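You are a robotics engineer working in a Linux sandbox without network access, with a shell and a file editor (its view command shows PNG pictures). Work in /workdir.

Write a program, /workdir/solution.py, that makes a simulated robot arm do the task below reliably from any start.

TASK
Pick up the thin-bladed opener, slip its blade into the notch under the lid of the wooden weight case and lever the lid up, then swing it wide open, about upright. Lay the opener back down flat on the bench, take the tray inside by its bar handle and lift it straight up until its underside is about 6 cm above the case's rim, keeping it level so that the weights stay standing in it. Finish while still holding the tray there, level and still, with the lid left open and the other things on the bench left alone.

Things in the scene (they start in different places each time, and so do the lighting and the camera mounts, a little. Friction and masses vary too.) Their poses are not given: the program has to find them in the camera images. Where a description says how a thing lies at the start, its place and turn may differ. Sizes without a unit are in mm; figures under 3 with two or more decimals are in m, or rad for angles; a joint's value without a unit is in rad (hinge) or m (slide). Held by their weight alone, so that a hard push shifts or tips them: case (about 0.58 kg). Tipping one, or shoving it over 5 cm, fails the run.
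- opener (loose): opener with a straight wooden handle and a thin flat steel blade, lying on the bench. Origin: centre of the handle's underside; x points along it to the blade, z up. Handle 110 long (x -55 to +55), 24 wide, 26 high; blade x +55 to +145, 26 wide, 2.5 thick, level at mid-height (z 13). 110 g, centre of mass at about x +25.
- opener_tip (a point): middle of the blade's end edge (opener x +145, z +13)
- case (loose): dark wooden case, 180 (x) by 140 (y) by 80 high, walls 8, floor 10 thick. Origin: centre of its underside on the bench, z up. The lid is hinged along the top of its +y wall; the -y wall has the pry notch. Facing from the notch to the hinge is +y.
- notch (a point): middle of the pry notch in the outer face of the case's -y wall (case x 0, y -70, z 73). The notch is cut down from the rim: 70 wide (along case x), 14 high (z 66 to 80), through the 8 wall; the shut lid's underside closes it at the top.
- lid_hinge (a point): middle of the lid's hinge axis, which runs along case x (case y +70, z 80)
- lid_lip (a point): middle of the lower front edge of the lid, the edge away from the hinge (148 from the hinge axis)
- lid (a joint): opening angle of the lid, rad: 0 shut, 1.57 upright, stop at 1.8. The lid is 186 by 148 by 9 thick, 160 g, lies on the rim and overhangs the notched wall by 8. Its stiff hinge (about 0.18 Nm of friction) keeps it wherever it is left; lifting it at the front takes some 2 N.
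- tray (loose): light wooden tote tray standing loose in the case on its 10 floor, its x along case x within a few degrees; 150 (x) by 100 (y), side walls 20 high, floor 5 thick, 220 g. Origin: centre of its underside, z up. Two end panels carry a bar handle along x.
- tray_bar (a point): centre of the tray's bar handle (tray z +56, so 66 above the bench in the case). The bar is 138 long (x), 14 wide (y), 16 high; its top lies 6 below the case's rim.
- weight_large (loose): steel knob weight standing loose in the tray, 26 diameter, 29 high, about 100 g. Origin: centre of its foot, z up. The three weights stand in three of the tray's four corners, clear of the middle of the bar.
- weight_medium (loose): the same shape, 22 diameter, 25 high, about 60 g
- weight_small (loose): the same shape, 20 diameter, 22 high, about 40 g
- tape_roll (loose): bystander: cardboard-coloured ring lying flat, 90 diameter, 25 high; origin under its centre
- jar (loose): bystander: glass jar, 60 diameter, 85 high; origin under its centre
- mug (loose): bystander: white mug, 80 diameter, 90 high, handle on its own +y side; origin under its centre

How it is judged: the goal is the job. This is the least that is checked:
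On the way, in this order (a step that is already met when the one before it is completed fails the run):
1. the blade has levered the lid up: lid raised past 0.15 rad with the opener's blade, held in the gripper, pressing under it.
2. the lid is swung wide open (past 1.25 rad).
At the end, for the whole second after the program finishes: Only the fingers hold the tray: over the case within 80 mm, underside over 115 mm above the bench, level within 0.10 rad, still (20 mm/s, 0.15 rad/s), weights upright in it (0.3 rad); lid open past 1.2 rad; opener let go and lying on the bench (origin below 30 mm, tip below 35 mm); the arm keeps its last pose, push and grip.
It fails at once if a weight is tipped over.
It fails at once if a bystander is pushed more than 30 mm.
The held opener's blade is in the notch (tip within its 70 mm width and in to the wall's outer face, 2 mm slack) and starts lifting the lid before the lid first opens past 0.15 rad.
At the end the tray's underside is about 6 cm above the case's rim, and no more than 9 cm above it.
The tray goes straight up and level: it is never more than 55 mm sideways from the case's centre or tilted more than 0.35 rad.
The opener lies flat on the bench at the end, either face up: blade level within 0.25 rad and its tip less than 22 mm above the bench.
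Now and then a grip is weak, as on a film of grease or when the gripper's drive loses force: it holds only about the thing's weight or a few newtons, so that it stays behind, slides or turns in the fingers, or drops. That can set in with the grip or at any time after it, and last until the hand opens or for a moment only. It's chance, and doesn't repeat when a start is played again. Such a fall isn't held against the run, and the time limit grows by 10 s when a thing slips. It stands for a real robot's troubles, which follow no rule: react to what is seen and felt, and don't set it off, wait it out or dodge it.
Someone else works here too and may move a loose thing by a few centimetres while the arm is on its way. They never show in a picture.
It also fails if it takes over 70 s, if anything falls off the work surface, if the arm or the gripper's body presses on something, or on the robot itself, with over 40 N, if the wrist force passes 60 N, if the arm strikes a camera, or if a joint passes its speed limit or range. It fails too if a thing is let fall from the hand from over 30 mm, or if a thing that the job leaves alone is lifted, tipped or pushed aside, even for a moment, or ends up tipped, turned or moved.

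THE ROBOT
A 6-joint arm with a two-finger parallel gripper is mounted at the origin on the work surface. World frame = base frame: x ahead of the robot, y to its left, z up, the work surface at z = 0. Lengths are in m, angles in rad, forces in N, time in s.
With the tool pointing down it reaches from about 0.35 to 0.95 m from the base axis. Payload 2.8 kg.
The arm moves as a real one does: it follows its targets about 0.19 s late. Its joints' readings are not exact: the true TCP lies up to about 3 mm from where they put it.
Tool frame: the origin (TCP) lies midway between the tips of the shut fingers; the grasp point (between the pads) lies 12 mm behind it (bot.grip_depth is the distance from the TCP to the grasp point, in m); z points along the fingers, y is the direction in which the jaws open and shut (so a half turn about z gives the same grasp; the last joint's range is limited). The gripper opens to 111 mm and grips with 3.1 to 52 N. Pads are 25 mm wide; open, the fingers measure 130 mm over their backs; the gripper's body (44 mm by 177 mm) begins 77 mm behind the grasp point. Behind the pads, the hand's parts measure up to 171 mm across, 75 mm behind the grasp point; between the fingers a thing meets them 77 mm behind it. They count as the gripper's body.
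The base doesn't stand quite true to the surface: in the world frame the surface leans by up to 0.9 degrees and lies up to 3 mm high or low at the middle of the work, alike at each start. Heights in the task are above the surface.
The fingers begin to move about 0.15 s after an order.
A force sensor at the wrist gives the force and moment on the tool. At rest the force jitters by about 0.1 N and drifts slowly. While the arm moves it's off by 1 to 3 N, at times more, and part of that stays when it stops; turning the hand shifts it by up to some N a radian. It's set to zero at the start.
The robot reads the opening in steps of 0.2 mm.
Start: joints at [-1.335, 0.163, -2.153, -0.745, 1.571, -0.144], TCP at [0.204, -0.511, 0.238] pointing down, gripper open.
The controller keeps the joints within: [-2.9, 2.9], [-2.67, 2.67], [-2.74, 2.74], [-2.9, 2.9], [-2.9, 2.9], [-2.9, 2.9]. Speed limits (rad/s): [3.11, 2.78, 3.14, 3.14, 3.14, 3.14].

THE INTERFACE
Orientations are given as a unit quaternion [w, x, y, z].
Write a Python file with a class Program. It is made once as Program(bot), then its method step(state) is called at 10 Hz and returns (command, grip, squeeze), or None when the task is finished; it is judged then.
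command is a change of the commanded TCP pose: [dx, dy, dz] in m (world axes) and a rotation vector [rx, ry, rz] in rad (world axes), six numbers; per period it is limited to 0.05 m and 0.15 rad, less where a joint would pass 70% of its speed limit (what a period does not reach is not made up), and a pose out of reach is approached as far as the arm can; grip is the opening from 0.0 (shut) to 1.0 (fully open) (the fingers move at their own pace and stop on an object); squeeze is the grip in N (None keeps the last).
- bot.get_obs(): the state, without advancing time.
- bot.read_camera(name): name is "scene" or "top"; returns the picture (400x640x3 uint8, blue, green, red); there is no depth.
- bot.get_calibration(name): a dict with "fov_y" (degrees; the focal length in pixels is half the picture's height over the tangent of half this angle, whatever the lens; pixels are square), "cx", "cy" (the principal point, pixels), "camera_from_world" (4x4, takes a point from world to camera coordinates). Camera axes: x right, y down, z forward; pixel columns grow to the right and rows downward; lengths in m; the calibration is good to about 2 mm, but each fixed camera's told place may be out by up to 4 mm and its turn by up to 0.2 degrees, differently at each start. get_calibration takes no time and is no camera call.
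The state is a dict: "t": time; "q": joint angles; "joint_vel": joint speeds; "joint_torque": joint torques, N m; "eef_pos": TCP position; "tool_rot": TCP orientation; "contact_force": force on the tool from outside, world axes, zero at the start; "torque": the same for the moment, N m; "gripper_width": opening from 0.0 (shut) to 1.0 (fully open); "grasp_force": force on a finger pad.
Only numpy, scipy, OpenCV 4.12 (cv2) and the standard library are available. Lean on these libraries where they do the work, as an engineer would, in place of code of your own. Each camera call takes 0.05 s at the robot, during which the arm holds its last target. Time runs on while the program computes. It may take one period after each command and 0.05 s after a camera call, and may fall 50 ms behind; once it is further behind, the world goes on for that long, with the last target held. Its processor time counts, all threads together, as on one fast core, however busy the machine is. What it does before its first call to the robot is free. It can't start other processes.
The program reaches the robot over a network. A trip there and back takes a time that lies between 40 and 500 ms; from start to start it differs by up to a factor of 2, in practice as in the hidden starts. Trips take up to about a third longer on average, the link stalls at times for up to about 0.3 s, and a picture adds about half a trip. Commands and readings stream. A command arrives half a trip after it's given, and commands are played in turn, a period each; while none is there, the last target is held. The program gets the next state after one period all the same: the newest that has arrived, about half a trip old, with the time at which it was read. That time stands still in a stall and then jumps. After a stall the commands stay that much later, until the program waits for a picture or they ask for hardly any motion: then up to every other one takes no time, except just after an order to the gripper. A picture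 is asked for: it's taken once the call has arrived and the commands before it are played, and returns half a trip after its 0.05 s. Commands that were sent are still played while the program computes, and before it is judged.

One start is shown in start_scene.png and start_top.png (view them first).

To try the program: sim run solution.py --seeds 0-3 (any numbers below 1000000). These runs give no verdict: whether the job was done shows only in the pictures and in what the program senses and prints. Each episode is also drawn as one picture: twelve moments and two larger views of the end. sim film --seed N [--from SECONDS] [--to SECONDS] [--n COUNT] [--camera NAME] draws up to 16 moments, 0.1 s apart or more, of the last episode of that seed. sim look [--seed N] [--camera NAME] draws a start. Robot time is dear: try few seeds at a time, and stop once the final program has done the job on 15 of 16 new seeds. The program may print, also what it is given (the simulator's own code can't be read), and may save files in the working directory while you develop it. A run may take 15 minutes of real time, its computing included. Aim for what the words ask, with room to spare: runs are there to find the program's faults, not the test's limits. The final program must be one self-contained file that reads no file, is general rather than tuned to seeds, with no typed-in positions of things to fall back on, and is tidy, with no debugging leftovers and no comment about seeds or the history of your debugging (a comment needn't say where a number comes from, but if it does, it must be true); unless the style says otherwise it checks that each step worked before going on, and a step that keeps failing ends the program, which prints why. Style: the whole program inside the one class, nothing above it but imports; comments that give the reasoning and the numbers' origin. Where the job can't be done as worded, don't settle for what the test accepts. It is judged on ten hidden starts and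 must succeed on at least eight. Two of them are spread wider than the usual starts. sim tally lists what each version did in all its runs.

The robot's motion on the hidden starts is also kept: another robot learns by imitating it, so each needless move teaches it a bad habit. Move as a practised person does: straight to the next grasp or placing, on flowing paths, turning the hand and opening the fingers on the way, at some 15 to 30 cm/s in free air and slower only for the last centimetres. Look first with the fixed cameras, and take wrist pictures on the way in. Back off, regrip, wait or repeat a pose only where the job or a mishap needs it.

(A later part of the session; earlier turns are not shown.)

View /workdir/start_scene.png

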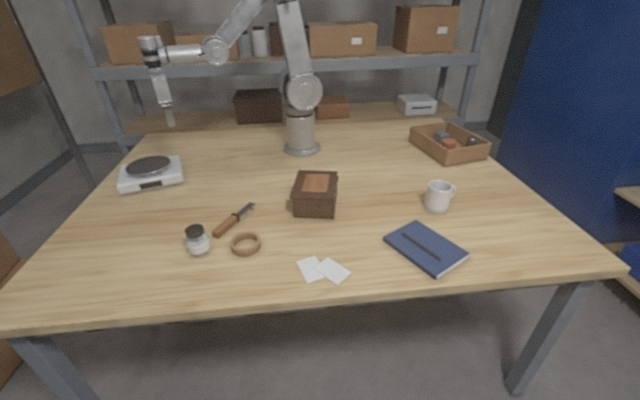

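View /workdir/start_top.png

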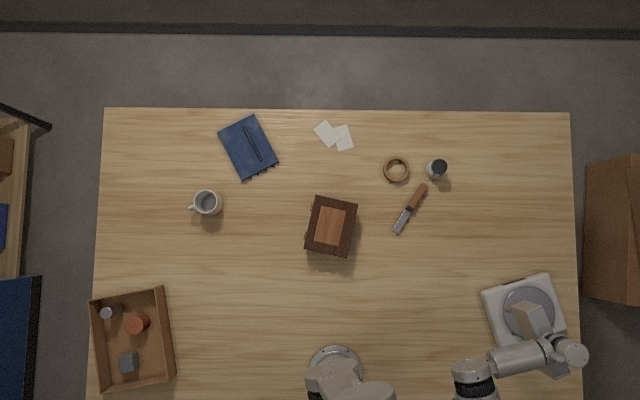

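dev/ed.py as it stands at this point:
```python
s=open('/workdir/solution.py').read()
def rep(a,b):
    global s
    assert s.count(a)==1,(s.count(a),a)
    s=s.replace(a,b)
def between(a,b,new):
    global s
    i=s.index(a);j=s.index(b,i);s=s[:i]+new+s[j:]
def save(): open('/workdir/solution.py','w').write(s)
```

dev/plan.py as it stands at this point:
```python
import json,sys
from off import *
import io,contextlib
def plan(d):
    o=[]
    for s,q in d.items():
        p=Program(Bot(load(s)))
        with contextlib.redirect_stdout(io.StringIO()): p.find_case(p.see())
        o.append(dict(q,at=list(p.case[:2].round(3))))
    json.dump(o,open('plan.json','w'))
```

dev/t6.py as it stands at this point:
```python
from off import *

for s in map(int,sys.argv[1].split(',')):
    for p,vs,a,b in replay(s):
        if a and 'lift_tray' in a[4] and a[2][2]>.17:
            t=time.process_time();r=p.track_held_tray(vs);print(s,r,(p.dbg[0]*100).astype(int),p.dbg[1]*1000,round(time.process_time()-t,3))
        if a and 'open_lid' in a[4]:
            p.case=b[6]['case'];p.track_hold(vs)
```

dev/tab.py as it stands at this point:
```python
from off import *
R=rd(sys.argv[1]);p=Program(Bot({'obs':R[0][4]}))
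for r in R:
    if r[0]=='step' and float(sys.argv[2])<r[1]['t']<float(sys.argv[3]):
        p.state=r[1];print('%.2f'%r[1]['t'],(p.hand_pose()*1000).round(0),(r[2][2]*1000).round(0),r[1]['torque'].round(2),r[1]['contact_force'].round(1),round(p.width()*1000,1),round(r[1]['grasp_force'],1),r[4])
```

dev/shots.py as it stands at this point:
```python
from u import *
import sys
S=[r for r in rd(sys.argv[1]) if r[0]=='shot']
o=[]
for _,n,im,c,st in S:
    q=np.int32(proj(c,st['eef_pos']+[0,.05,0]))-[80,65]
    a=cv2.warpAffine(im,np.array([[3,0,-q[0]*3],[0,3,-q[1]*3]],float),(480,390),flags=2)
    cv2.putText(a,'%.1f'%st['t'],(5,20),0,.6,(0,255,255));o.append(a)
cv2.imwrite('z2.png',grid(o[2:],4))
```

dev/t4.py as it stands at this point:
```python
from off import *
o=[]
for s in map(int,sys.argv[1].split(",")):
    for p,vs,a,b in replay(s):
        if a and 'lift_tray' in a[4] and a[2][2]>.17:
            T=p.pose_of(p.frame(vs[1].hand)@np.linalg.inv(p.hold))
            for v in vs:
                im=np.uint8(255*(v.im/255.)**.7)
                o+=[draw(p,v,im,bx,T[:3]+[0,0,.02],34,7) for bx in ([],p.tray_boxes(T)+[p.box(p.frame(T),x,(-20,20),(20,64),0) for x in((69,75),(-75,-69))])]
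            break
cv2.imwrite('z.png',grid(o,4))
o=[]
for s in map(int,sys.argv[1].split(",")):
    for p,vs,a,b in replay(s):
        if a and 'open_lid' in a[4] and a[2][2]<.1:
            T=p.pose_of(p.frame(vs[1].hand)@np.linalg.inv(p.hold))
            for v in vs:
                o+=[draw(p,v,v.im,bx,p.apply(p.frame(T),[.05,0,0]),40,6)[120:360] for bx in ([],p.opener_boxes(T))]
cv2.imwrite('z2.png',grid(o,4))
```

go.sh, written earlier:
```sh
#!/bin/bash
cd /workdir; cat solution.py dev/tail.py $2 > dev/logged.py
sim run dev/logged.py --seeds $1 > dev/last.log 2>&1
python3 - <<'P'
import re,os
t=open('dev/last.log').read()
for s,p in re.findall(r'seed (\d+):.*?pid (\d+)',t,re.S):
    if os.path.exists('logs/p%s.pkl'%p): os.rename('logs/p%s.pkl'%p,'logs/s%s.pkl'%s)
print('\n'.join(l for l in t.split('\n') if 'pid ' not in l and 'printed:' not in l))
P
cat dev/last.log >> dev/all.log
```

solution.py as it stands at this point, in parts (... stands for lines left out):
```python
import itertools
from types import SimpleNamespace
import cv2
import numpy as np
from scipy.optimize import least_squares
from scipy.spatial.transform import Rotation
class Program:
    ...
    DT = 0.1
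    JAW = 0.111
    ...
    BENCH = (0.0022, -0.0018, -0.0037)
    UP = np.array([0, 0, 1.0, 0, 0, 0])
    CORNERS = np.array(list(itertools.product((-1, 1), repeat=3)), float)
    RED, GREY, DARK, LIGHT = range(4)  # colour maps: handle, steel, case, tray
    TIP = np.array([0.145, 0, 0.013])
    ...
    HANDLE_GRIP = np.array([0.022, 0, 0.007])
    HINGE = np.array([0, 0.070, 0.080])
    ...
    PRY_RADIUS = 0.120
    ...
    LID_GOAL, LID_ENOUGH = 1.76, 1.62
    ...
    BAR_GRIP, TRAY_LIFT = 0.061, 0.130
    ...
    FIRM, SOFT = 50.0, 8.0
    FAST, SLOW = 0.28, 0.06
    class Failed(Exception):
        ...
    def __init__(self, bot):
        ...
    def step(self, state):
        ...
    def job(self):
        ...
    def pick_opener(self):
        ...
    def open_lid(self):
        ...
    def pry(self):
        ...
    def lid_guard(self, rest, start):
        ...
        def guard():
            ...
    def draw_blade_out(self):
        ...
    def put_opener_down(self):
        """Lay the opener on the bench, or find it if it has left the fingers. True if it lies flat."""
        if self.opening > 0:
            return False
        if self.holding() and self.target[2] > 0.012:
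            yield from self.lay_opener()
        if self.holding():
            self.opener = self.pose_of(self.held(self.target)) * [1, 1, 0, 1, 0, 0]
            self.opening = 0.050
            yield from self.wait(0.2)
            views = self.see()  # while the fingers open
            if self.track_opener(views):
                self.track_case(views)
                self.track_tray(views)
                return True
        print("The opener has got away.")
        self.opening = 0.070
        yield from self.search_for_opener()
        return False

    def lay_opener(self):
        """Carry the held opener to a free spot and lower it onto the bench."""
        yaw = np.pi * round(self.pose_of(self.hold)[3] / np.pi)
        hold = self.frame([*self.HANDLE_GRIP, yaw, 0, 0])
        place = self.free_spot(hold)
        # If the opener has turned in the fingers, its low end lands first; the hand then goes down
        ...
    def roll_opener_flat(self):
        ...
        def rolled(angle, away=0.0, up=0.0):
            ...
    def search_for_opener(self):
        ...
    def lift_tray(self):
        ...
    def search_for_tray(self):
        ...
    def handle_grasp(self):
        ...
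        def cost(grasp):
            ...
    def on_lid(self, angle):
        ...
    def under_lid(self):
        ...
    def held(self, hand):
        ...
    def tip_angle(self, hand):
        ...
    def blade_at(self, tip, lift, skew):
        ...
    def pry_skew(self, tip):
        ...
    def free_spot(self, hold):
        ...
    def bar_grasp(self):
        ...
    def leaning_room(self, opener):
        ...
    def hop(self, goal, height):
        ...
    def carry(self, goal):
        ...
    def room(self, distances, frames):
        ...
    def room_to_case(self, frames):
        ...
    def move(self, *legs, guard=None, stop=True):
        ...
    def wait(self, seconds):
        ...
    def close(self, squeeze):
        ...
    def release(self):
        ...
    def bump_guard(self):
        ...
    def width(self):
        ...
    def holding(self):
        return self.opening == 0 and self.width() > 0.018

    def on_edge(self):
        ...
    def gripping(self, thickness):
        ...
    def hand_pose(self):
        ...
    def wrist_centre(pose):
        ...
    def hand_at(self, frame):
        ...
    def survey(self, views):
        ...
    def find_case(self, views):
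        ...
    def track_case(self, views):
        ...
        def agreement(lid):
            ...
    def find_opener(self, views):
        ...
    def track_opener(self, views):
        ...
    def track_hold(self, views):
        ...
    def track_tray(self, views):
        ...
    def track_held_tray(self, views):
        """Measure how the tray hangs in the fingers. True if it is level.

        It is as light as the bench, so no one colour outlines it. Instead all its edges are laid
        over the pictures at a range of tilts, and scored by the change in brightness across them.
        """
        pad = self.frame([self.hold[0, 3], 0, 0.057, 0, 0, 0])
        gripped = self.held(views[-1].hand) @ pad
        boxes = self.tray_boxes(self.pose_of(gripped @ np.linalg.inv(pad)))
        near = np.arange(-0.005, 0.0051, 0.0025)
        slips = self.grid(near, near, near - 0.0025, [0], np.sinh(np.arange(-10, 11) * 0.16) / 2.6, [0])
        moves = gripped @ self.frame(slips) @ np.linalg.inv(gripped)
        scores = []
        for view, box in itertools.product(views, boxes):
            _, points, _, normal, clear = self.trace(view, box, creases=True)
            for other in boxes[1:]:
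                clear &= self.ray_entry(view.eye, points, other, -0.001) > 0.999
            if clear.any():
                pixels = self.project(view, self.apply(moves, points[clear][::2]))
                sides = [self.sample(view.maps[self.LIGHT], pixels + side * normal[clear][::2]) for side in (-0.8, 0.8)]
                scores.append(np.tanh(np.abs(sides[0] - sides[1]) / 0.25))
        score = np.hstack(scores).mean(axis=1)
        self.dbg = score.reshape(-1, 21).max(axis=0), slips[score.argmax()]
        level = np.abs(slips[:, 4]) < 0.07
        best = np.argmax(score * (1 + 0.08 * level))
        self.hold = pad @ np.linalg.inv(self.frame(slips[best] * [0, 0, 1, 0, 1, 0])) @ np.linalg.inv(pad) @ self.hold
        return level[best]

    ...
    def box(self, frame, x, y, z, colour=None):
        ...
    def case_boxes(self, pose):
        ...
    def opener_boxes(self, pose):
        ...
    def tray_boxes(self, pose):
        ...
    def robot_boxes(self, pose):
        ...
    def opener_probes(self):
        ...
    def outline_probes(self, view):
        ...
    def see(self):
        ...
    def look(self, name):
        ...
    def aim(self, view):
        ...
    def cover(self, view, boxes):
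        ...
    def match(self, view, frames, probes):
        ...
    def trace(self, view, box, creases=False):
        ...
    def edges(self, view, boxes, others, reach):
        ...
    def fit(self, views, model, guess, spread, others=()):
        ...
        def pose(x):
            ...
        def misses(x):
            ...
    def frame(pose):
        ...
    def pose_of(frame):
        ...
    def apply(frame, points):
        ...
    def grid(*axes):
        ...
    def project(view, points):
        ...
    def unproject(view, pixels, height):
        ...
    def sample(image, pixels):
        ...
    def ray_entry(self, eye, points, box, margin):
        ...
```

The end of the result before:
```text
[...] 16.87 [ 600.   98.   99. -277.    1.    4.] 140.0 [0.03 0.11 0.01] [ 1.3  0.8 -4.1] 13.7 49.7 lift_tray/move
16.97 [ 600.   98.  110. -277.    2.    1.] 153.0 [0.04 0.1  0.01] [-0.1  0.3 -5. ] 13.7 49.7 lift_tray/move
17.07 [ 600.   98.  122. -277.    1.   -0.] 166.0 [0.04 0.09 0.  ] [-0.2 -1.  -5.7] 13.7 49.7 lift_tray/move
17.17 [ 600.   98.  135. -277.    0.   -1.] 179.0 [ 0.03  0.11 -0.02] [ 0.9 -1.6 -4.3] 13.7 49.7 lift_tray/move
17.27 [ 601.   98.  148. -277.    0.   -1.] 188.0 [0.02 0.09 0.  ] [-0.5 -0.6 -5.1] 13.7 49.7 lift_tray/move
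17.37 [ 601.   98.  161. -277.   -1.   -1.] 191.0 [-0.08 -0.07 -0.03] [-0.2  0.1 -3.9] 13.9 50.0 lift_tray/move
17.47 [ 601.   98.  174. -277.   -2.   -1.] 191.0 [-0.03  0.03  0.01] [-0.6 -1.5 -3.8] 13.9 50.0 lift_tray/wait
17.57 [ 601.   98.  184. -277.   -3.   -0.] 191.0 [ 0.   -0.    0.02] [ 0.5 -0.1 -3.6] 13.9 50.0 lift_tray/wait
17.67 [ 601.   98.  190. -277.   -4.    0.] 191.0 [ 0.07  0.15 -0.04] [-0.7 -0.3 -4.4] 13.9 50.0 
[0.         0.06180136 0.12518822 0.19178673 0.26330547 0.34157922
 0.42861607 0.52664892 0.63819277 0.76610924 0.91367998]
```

```bash
cd /workdir/dev; python3 - <<'E'
from ed import *
rep("(1 + 0.08 * level)","(1 + 0.04 * level)")
rep("self.opening == 0 and self.width() > 0.018","self.opening == 0 and 0.018 < self.width() < 0.038")
save()
from plan import *
D={'for':.4}
plan({5:dict(fn='open_lid',when='z>.055',kind='drop',**D),
11:dict(fn='lift_tray',when='z>.12',kind='weak',hide=1,sq=3.1,balance=-.001),
14:dict(fn='open_lid',when='z>.11 and y>-.18',kind='weak',hide=1,**{'for':.3}),
12:dict(fn='lay_opener',when='y<-.10',kind='drop',**D)})
E
./go.sh 5,11,12,14 dev/inj.py | grep -v "^    case"; python3 t6.py 11 | grep -v hold
```

```text
seed 5: ran (33.98 s, 0.36 s of it while the program computed)
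  peaks (forces smoothed over 0.04 s; joint_speed as a share of its limit): {'wrist_N': 8.46, 'joint_speed': 0.42}
    opener [ 0.5469 -0.2521 -0.      3.11    0.      0.    ] 0.6487242 0.7486565645085648 0.7486565645085648
    PLAN {'fn': 'open_lid', 'when': 'z>.055', 'kind': 'drop', 'for': 0.4, 'at': [0.529, 0.244]}
    track opener [-0.0006 -0.003   0.      0.0691  0.      0.    ] 0.5884148 0.39868488628417253
    INJECT 5.2
    The grip on the opener has given way.
    The opener has got away.
    opener [ 0.5702 -0.1324 -0.      2.9529  0.      0.    ] 0.5201953 0.4366789827181492 0.44574292571633123
    track opener [ 0.     -0.0005  0.      0.0012  0.      0.    ] 0.5876754 0.3103719330392778
    The opener lies on its side.
    track opener [ 0.0012 -0.0061  0.      0.1179  0.      0.    ] 0.58370817 0.36288796830922365
    hold [-0.  0.  0.  0.  0.  0.] [-0.0018  0.002  -0.0018  0.     -0.0042  0.    ] 0.6188761 0.36843288503587246
    hold [-0.006  0.     0.     0.     0.     0.   ] [ 0.0005  0.0029  0.0027  0.     -0.0698  0.    ] 0.7193971 0.4558121180161834
    track opener [0.0001 0.0016 0.     0.0285 0.     0.    ] 0.7994601 0.3709218706935644
    tray [-0.0025  0.003   0.01   -0.0416  0.      0.    ] 0.7081614
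    balance [ 0. 21. 15. 19.] 3.9650822308041304e-19
    Done: the lid is open, the opener lies on the bench and the tray is held up.
seed 11: ran (28.37 s, 0.27 s of it while the program computed)
  peaks (forces smoothed over 0.04 s; joint_speed as a share of its limit): {'wrist_N': 16.32, 'joint_speed': 0.37}
    opener [ 0.4377 -0.4054 -0.      2.3583 -0.      0.    ] 0.7476138 0.8108615386299789 0.8108615386299789
    PLAN {'fn': 'lift_tray', 'when': 'z>.12', 'kind': 'weak', 'hide': 1, 'sq': 3.1, 'balance': -0.001, 'at': [0.615, 0.099]}
    track opener [0.0019 0.0022 0.     0.0277 0.     0.    ] 0.6924121 0.5650395303964615
    hold [-0.  0.  0.  0.  0.  0.] [-0.0036  0.0047 -0.0014  0.      0.046   0.    ] 0.6002606 0.4400432840920985
    hold [0.006 0.    0.    0.    0.    0.   ] [ 0.0045  0.0024  0.0036  0.     -0.03    0.    ] 0.6278198 0.4535334799438715
    track opener [-0.0061  0.0026  0.     -0.0059  0.      0.    ] 0.7062688 0.45665319077670574
    tray [-0.0015  0.0026  0.01   -0.0376  0.      0.    ] 0.76634896
    balance [ 0.  6. 21.  9.] 0.012285714285714285
    INJECT 16.9667
    The tray is not held firmly and level; setting it down to grip again.
    tray [ 0.0029 -0.005   0.01    0.0066  0.      0.    ] 0.69536024
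    balance [ 0.  0. 12.  8.] 0.012285714285714285
    Done: the lid is open, the opener lies on the bench and the tray is held up.
seed 12: ran (24.3 s, 0.41 s of it while the program computed)
  peaks (forces smoothed over 0.04 s; joint_speed as a share of its limit): {'wrist_N': 10.48, 'joint_speed': 0.39}
    opener [ 0.5879 -0.1932 -0.      2.5573 -0.      0.    ] 0.69072044 0.7858661711215973 0.7858661711215973
    PLAN {'fn': 'lay_opener', 'when': 'y<-.10', 'kind': 'drop', 'for': 0.4, 'at': [0.522, 0.17]}
    track opener [-0.0026  0.001   0.     -0.0448  0.      0.    ] 0.6276567 0.427392290905118
    hold [0.006 0.    0.    0.    0.    0.   ] [ 0.0018 -0.0022 -0.002   0.      0.0224  0.    ] 0.5137847 0.3055774951353669
    hold [-0.006  0.     0.     0.     0.     0.   ] [-0.0002 -0.0035 -0.0013  0.      0.0334  0.    ] 0.5842952 0.41618418600410223
    INJECT 11.0333
    The opener has got away.
    opener [ 0.5395 -0.0307 -0.      2.0962 -0.      0.    ] 0.78831005 0.749774869531393 0.749774869531393
    track opener [-0.0013  0.0013  0.     -0.0075  0.      0.    ] 0.69123435 0.4559784047305584
    track opener [ 0.0031  0.0039  0.     -0.0025  0.      0.    ] 0.63000184 0.3752435836941004
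    tray [ 0.0006 -0.0023  0.01   -0.0291  0.      0.    ] 0.58450717
    balance [ 0. 25. 13. 15.] 3.9650822308041304e-19
    Done: the lid is open, the opener lies on the bench and the tray is held up.
seed 14: ran (30.48 s, 0.48 s of it while the program computed)
  peaks (forces smoothed over 0.04 s; joint_speed as a share of its limit): {'wrist_N': 11.09, 'joint_speed': 0.42}
    opener [ 0.5661 -0.1234 -0.     -2.9928 -0.      0.    ] 0.5250362 0.704442260786891 0.7144479476846755
    PLAN {'fn': 'open_lid', 'when': 'z>.11 and y>-.18', 'kind': 'weak', 'hide': 1, 'for': 0.3, 'at': [0.451, 0.166]}
    track opener [-0.0113 -0.      0.      0.0132  0.      0.    ] 0.3320113 0.3075264203362167
    hold [-0.012  0.     0.     0.     0.     0.   ] [-0.007   0.0027  0.0006  0.     -0.0123  0.    ] 0.49288923 0.34745077043771744
    INJECT 9.2083
    The blade lost the lid.
    hold [ 0.024  0.     0.     0.    -1.05   0.   ] [ 0.0095 -0.002   0.      0.     -0.8817  0.    ] 0.34058958 0.27408983558416367
    track opener [ 0.0093 -0.0018  0.     -0.0025  0.      0.    ] 0.35025802 0.29235420376062393
    hold [-0.006  0.     0.     0.     0.     0.   ] [-0.0031 -0.004   0.0017  0.      0.0238  0.    ] 0.46555337 0.3242827681824565
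    hold [-0.  0.  0.  0.  0.  0.] [-0.005  -0.0008  0.0003  0.      0.0782  0.    ] 0.6416342 0.4273871183395386
    track opener [-0.0009  0.0053  0.     -0.0132  0.      0.    ] 0.39379984 0.2898102952167392
    tray [ 0.0031 -0.0003  0.01    0.0168  0.      0.    ] 0.7002108
    balance [ 0. 13. 18.  7.] 0.008190476190476189
    The tray is not held firmly and level; setting it down to grip again.
    Done: the lid is open, the opener lies on the bench and the tray is held up.
seed 5 drawn, picture: /workdir/pics/film_41_5.png
seed 11 drawn, picture: /workdir/pics/film_41_11.png
seed 12 drawn, picture: /workdir/pics/film_41_12.png
seed 14 drawn, picture: /workdir/pics/film_41_14.png
4 run

11 False [46 45 43 42 45 46 46 48 49 52 53 54 57 58 60 60 63 61 56 52 52] [  5.       2.5     -7.5      0.     428.6161   0.    ] 0.024
11 True [53 54 52 53 54 58 62 67 69 72 74 67 60 57 52 50 48 49 49 46 35] [-2.5  0.  -2.5  0.   0.   0. ] 0.018
```

```bash
cd /workdir/dev; python3 tab.py 14 9 11; python3 tab.py 14 23.5 28.5; python3 shots.py 14;  python3 t4.py 11 ; python3 shots.py 14
```

View /workdir/dev/z2.png

```text
9.01 [  519.    33.    92. -1083.   180.    -6.] 129.0 [-0.61 -0.45 -0.07] [ 1.4 -1.1 -4.4] 23.9 49.2 open_lid/pry/move
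9.11 [  517.    35.   101. -1084.   191.    -6.] 139.0 [-0.58 -0.37 -0.02] [-0.2  0.2 -6. ] 23.9 49.1 open_lid/pry/move
9.21 [  515.    38.   113. -1088.   194.    -5.] 148.0 [-0.66 -0.32  0.05] [ 0.1 -1.  -4.5] 23.9 49.1 open_lid/pry/move
9.31 [  513.    45.   125. -1088.   194.    -0.] 156.0 [-0.3  -0.1  -0.01] [-1.3  0.7 -1.5] 24.1 50.0 open_lid/pry/move
9.41 [  511.    53.   137. -1087.   191.     4.] 146.0 [-0.31 -0.14  0.01] [-0.1 -0.8 -2.1] 24.1 50.0 open_lid/pry/move
9.51 [  508.    62.   148. -1087.   190.     7.] 137.0 [-0.3  -0.16  0.  ] [ 0.8  0.2 -1. ] 24.1 50.0 open_lid/pry/move
9.61 [  504.    69.   154. -1083.   189.     9.] 137.0 [-0.6  -0.19  0.07] [-1.3  0.7 -2.8] 23.7 50.0 open_lid/wait
9.71 [  504.    68.   152. -1082.   192.     6.] 140.0 [-0.06  0.02 -0.01] [-0.4  1.5 -1.2] 23.7 50.0 put_opener_down/lay_opener/move
10.17 [  510.    53.   136. -1088.   193.     0.] 150.0 [-0.14 -0.09 -0.  ] [ 0.3  0.4 -1.2] 23.7 50.0 put_opener_down/lay_opener/move
10.27 [  510.    53.   137. -1088.   192.     1.] 164.0 [-0.14 -0.07 -0.  ] [-0.1  0.5 -0.9] 23.7 50.0 put_opener_down/lay_opener/move
10.37 [  512.    52.   139. -1087.   190.     3.] 171.0 [-0.15 -0.11  0.  ] [-0.3  0.3 -2.5] 23.7 50.0 put_opener_down/lay_opener/move
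10.47 [  511.    52.   146. -1086.   192.     0.] 172.0 [-0.15 -0.07  0.03] [-0.6 -0.4 -2. ] 23.7 50.0 put_opener_down/lay_opener/move
10.57 [  513.    51.   159. -1073.   185.     5.] 172.0 [-0.14 -0.05 -0.01] [ 0.8  1.2 -0.1] 23.7 50.0 put_opener_down/lay_opener/move
10.67 [  518.    47.   169. -1041.   174.    11.] 172.0 [-0.11 -0.07  0.01] [-0.6  0.  -1. ] 23.7 50.0 put_opener_down/lay_opener/move
10.77 [ 523.   42.  175. -987.  159.   13.] 172.0 [-0.09 -0.05  0.  ] [ 0.3  1.8 -1.7] 23.7 50.0 put_opener_down/lay_opener/move
10.87 [ 532.   34.  179. -911.  136.   16.] 172.0 [-0.07 -0.06  0.  ] [ 0.7  1.4 -2. ] 23.7 50.0 put_opener_down/lay_opener/move
10.97 [ 541.   24.  179. -823.  115.   15.] 172.0 [-0.07 -0.08  0.01] [-0.1  2.  -0.8] 23.7 50.0 put_opener_down/lay_opener/move
23.52 [503.  94. 113. 278.   0.  49.] 111.0 [-0.01 -0.02 -0.03] [-0.1 -0.8  0.8] 50.0 0.0 lift_tray/move
23.62 [494. 110. 113. 347.   0.  55.] 111.0 [-0.02 -0.01  0.01] [ 0.5  0.4 -1.9] 50.0 0.0 lift_tray/move
23.73 [488. 122. 112. 401.   0.  61.] 109.0 [-0.02 -0.02  0.02] [ 0.4 -0.9 -0.4] 50.0 0.0 lift_tray/move
24.09 [476. 140. 112. 475.  -1.  70.] 105.0 [-0.03 -0.04 -0.01] [ 0.4  0.3 -0.7] 50.0 0.0 lift_tray/move
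24.19 [476. 141. 112. 477.  -2.  70.] 97.0 [-0.04 -0.02 -0.01] [-0.1  0.7 -0.3] 50.0 0.0 lift_tray/move
24.29 [476. 144. 113. 480.  -7.  68.] 89.0 [-0.07 -0.05 -0.01] [ 0.  -0.   0.4] 50.0 0.0 lift_tray/move
24.39 [474. 151. 111. 480. -13.  65.] 81.0 [-0.06 -0.04  0.01] [-0.   0.2  1.2] 50.0 0.0 lift_tray/move
24.49 [470. 159. 104. 482. -11.  66.] 76.0 [-0.01 -0.   -0.01] [-0.2  1.7  0.1] 50.0 0.0 lift_tray/move
24.59 [466. 164.  94. 485.  -6.  65.] 70.0 [-0.02 -0.    0.01] [-0.3  0.7 -0.5] 50.0 0.0 lift_tray/move
24.69 [464. 167.  86. 485.  -4.  64.] 64.0 [-0.03 -0.   -0.  ] [-0.6  0.1 -0.3] 50.0 0.0 lift_tray/move
24.79 [463. 167.  79. 484.  -3.  63.] 61.0 [-0.04 -0.03 -0.02] [0.3 0.7 0.7] 50.0 0.0 lift_tray/move
24.89 [463. 167.  73. 483.  -3.  62.] 61.0 [-0.05 -0.02 -0.01] [ 0.  -0.2  0.7] 50.0 0.0 lift_tray/close
24.99 [463. 167.  67. 483.  -2.  62.] 61.0 [-0.06 -0.05 -0.01] [1.  1.  0.6] 50.0 0.0 lift_tray/close
25.09 [463. 167.  63. 483.   0.  63.] 61.0 [-0.03 -0.03 -0.02] [ 0.6  0.7 -0.8] 50.0 0.0 lift_tray/close
25.19 [463. 167.  62. 483.   0.  62.] 61.0 [-0.06 -0.01  0.01] [-0.   0.4 -0.4] 43.3 0.0 lift_tray/close
25.29 [463. 167.  62. 483.  -2.  62.] 61.0 [-0.04 -0.02  0.01] [ 0.1  0.1 -0.3] 31.6 0.0 lift_tray/close
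25.39 [463. 167.  62. 483.  -2.  61.] 61.0 [-0.05 -0.04  0.02] [-0.2  0.1 -0.4] 19.5 0.0 lift_tray/close
25.49 [463. 167.  62. 483.  -3.  61.] 61.0 [-0.03  0.02  0.02] [-0.4  0.3 -0.4] 14.4 7.9 lift_tray
25.59 [463. 167.  62. 483.  -3.  61.] 61.0 [-0.08 -0.04  0.01] [-0.3  0.2 -0.6] 14.1 19.9 lift_tray/close
25.69 [463. 167.  62. 483.  -3.  61.] 64.0 [-0.17 -0.21  0.02] [ 0.3  0.2 -1.3] 13.7 49.7 lift_tray/move
25.79 [463. 167.  62. 483.  -3.  61.] 62.0 [0.01 0.01 0.01] [-0.2  0.8  1.6] 14.1 13.3 lift_tray/move
25.89 [463. 167.  62. 482.  -3.  61.] 62.0 [ 0.1  -0.01  0.03] [-0.5  1.   1. ] 14.1 11.4 lift_tray/move
25.99 [463. 167.  62. 482.  -2.  60.] 62.0 [ 0.08 -0.24 -0.  ] [0.5 1.2 0.8] 14.1 12.0 lift_tray/release
26.09 [463. 167.  62. 482.  -2.  60.] 62.0 [ 0.08 -0.23  0.  ] [0.7 1.2 0.7] 14.1 12.0 lift_tray/release
26.19 [463. 167.  62. 482.  -2.  60.] 62.0 [ 0.09 -0.22  0.  ] [0.6 1.2 1.1] 14.1 12.0 lift_tray/release
26.29 [463. 167.  62. 482.  -2.  60.] 62.0 [-0.05 -0.03 -0.01] [ 0.4  0.1 -0.3] 21.0 0.0 lift_tray/release
26.39 [463. 167.  62. 482.  -2.  59.] 61.0 [-0.04 -0.03  0.01] [-0.   0.3 -0.3] 32.5 0.0 lift_tray/move
26.49 [463. 167.  62. 482.  -2.  60.] 61.0 [-0.04 -0.01 -0.  ] [-0.2  0.3 -0.3] 44.7 0.0 lift_tray/close
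26.59 [463. 167.  62. 482.  -1.  60.] 61.0 [-0.07 -0.01 -0.  ] [-0.2  0.2 -0.2] 49.3 0.0 lift_tray/close
26.69 [463. 167.  62. 482.  -1.  60.] 61.0 [-0.04 -0.02  0.01] [ 0.1  0.3 -0.1] 50.0 0.0 lift_tray/close
26.79 [463. 167.  62. 482.  -1.  61.] 61.0 [-0.03 -0.02  0.  ] [ 0.2  0.4 -0.3] 43.3 0.0 lift_tray/close
26.89 [463. 167.  62. 483.  -1.  61.] 61.0 [-0.02 -0.05  0.01] [-0.3  0.2 -0.2] 31.6 0.0 lift_tray/close
26.99 [463. 167.  62. 483.  -1.  61.] 61.0 [-0.04 -0.01 -0.01] [-0.1  0.4 -0.3] 19.5 0.0 lift_tray/close
27.09 [463. 167.  62. 483.  -1.  61.] 61.0 [-0.18 -0.04  0.01] [-0.2 -0.1 -1.7] 14.4 8.0 lift_tray
27.19 [463. 167.  62. 483.  -1.  61.] 61.0 [-0.23 -0.18  0.01] [ 0.2 -0.1 -2.1] 14.1 19.9 lift_tray/close
27.29 [463. 167.  62. 483.  -1.  61.] 64.0 [-0.29 -0.28 -0.  ] [ 0.7  0.2 -0.5] 13.7 49.9 lift_tray/move
27.39 [463. 167.  62. 483.  -1.  61.] 71.0 [-0.32 -0.22  0.  ] [ 0.7 -0.2 -0.6] 13.7 49.9 lift_tray/move
27.49 [463. 167.  62. 483.  -1.  61.] 78.0 [-0.33 -0.22  0.02] [ 0.3  0.1 -0.5] 13.7 49.9 lift_tray/move
27.59 [462. 167.  63. 483.   0.  62.] 85.0 [ 0.04 -0.1  -0.01] [ 1.2  1.1 -4.7] 13.7 49.4 lift_tray/move
27.69 [462. 166.  68. 482.   3.  52.] 92.0 [-0.11 -0.09 -0.01] [ 0.4  0.4 -4.8] 13.7 49.5 lift_tray/move
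27.79 [463. 166.  76. 482.  -1.  40.] 101.0 [-0.06 -0.1  -0.01] [-0.5  0.2 -4.9] 13.7 49.5 lift_tray/move
27.89 [463. 167.  84. 483.  -3.  29.] 113.0 [-0.04 -0.09 -0.01] [-0.1  0.9 -4.4] 13.7 49.5 lift_tray/move
27.99 [462. 167.  91. 483.  -1.  18.] 126.0 [-0.03 -0.09 -0.01] [-0.1  0.5 -4.8] 13.7 49.4 lift_tray/move
28.09 [461. 167.  98. 483.   3.  10.] 139.0 [-0.02 -0.1   0.  ] [-0.  -0.5 -4.7] 13.7 49.4 lift_tray/move
28.19 [458. 166. 107. 484.   8.   7.] 152.0 [-0.  0.  0.] [-0.3  1.5 -5.7] 13.7 49.4 lift_tray/move
28.29 [458. 166. 119. 484.   8.   4.] 165.0 [ 0.   -0.08  0.01] [ 0.6  0.1 -4.9] 13.7 49.4 lift_tray/move
28.39 [459. 166. 132. 483.   6.   3.] 179.0 [ 0.01 -0.11 -0.  ] [-1.6  0.5 -5.2] 13.7 49.4 lift_tray/move
28.49 [459. 166. 145. 483.   5.   2.] 187.0 [ 0.   -0.08 -0.01] [ 0.5 -0.  -4.4] 13.7 49.4 lift_tray/move
```

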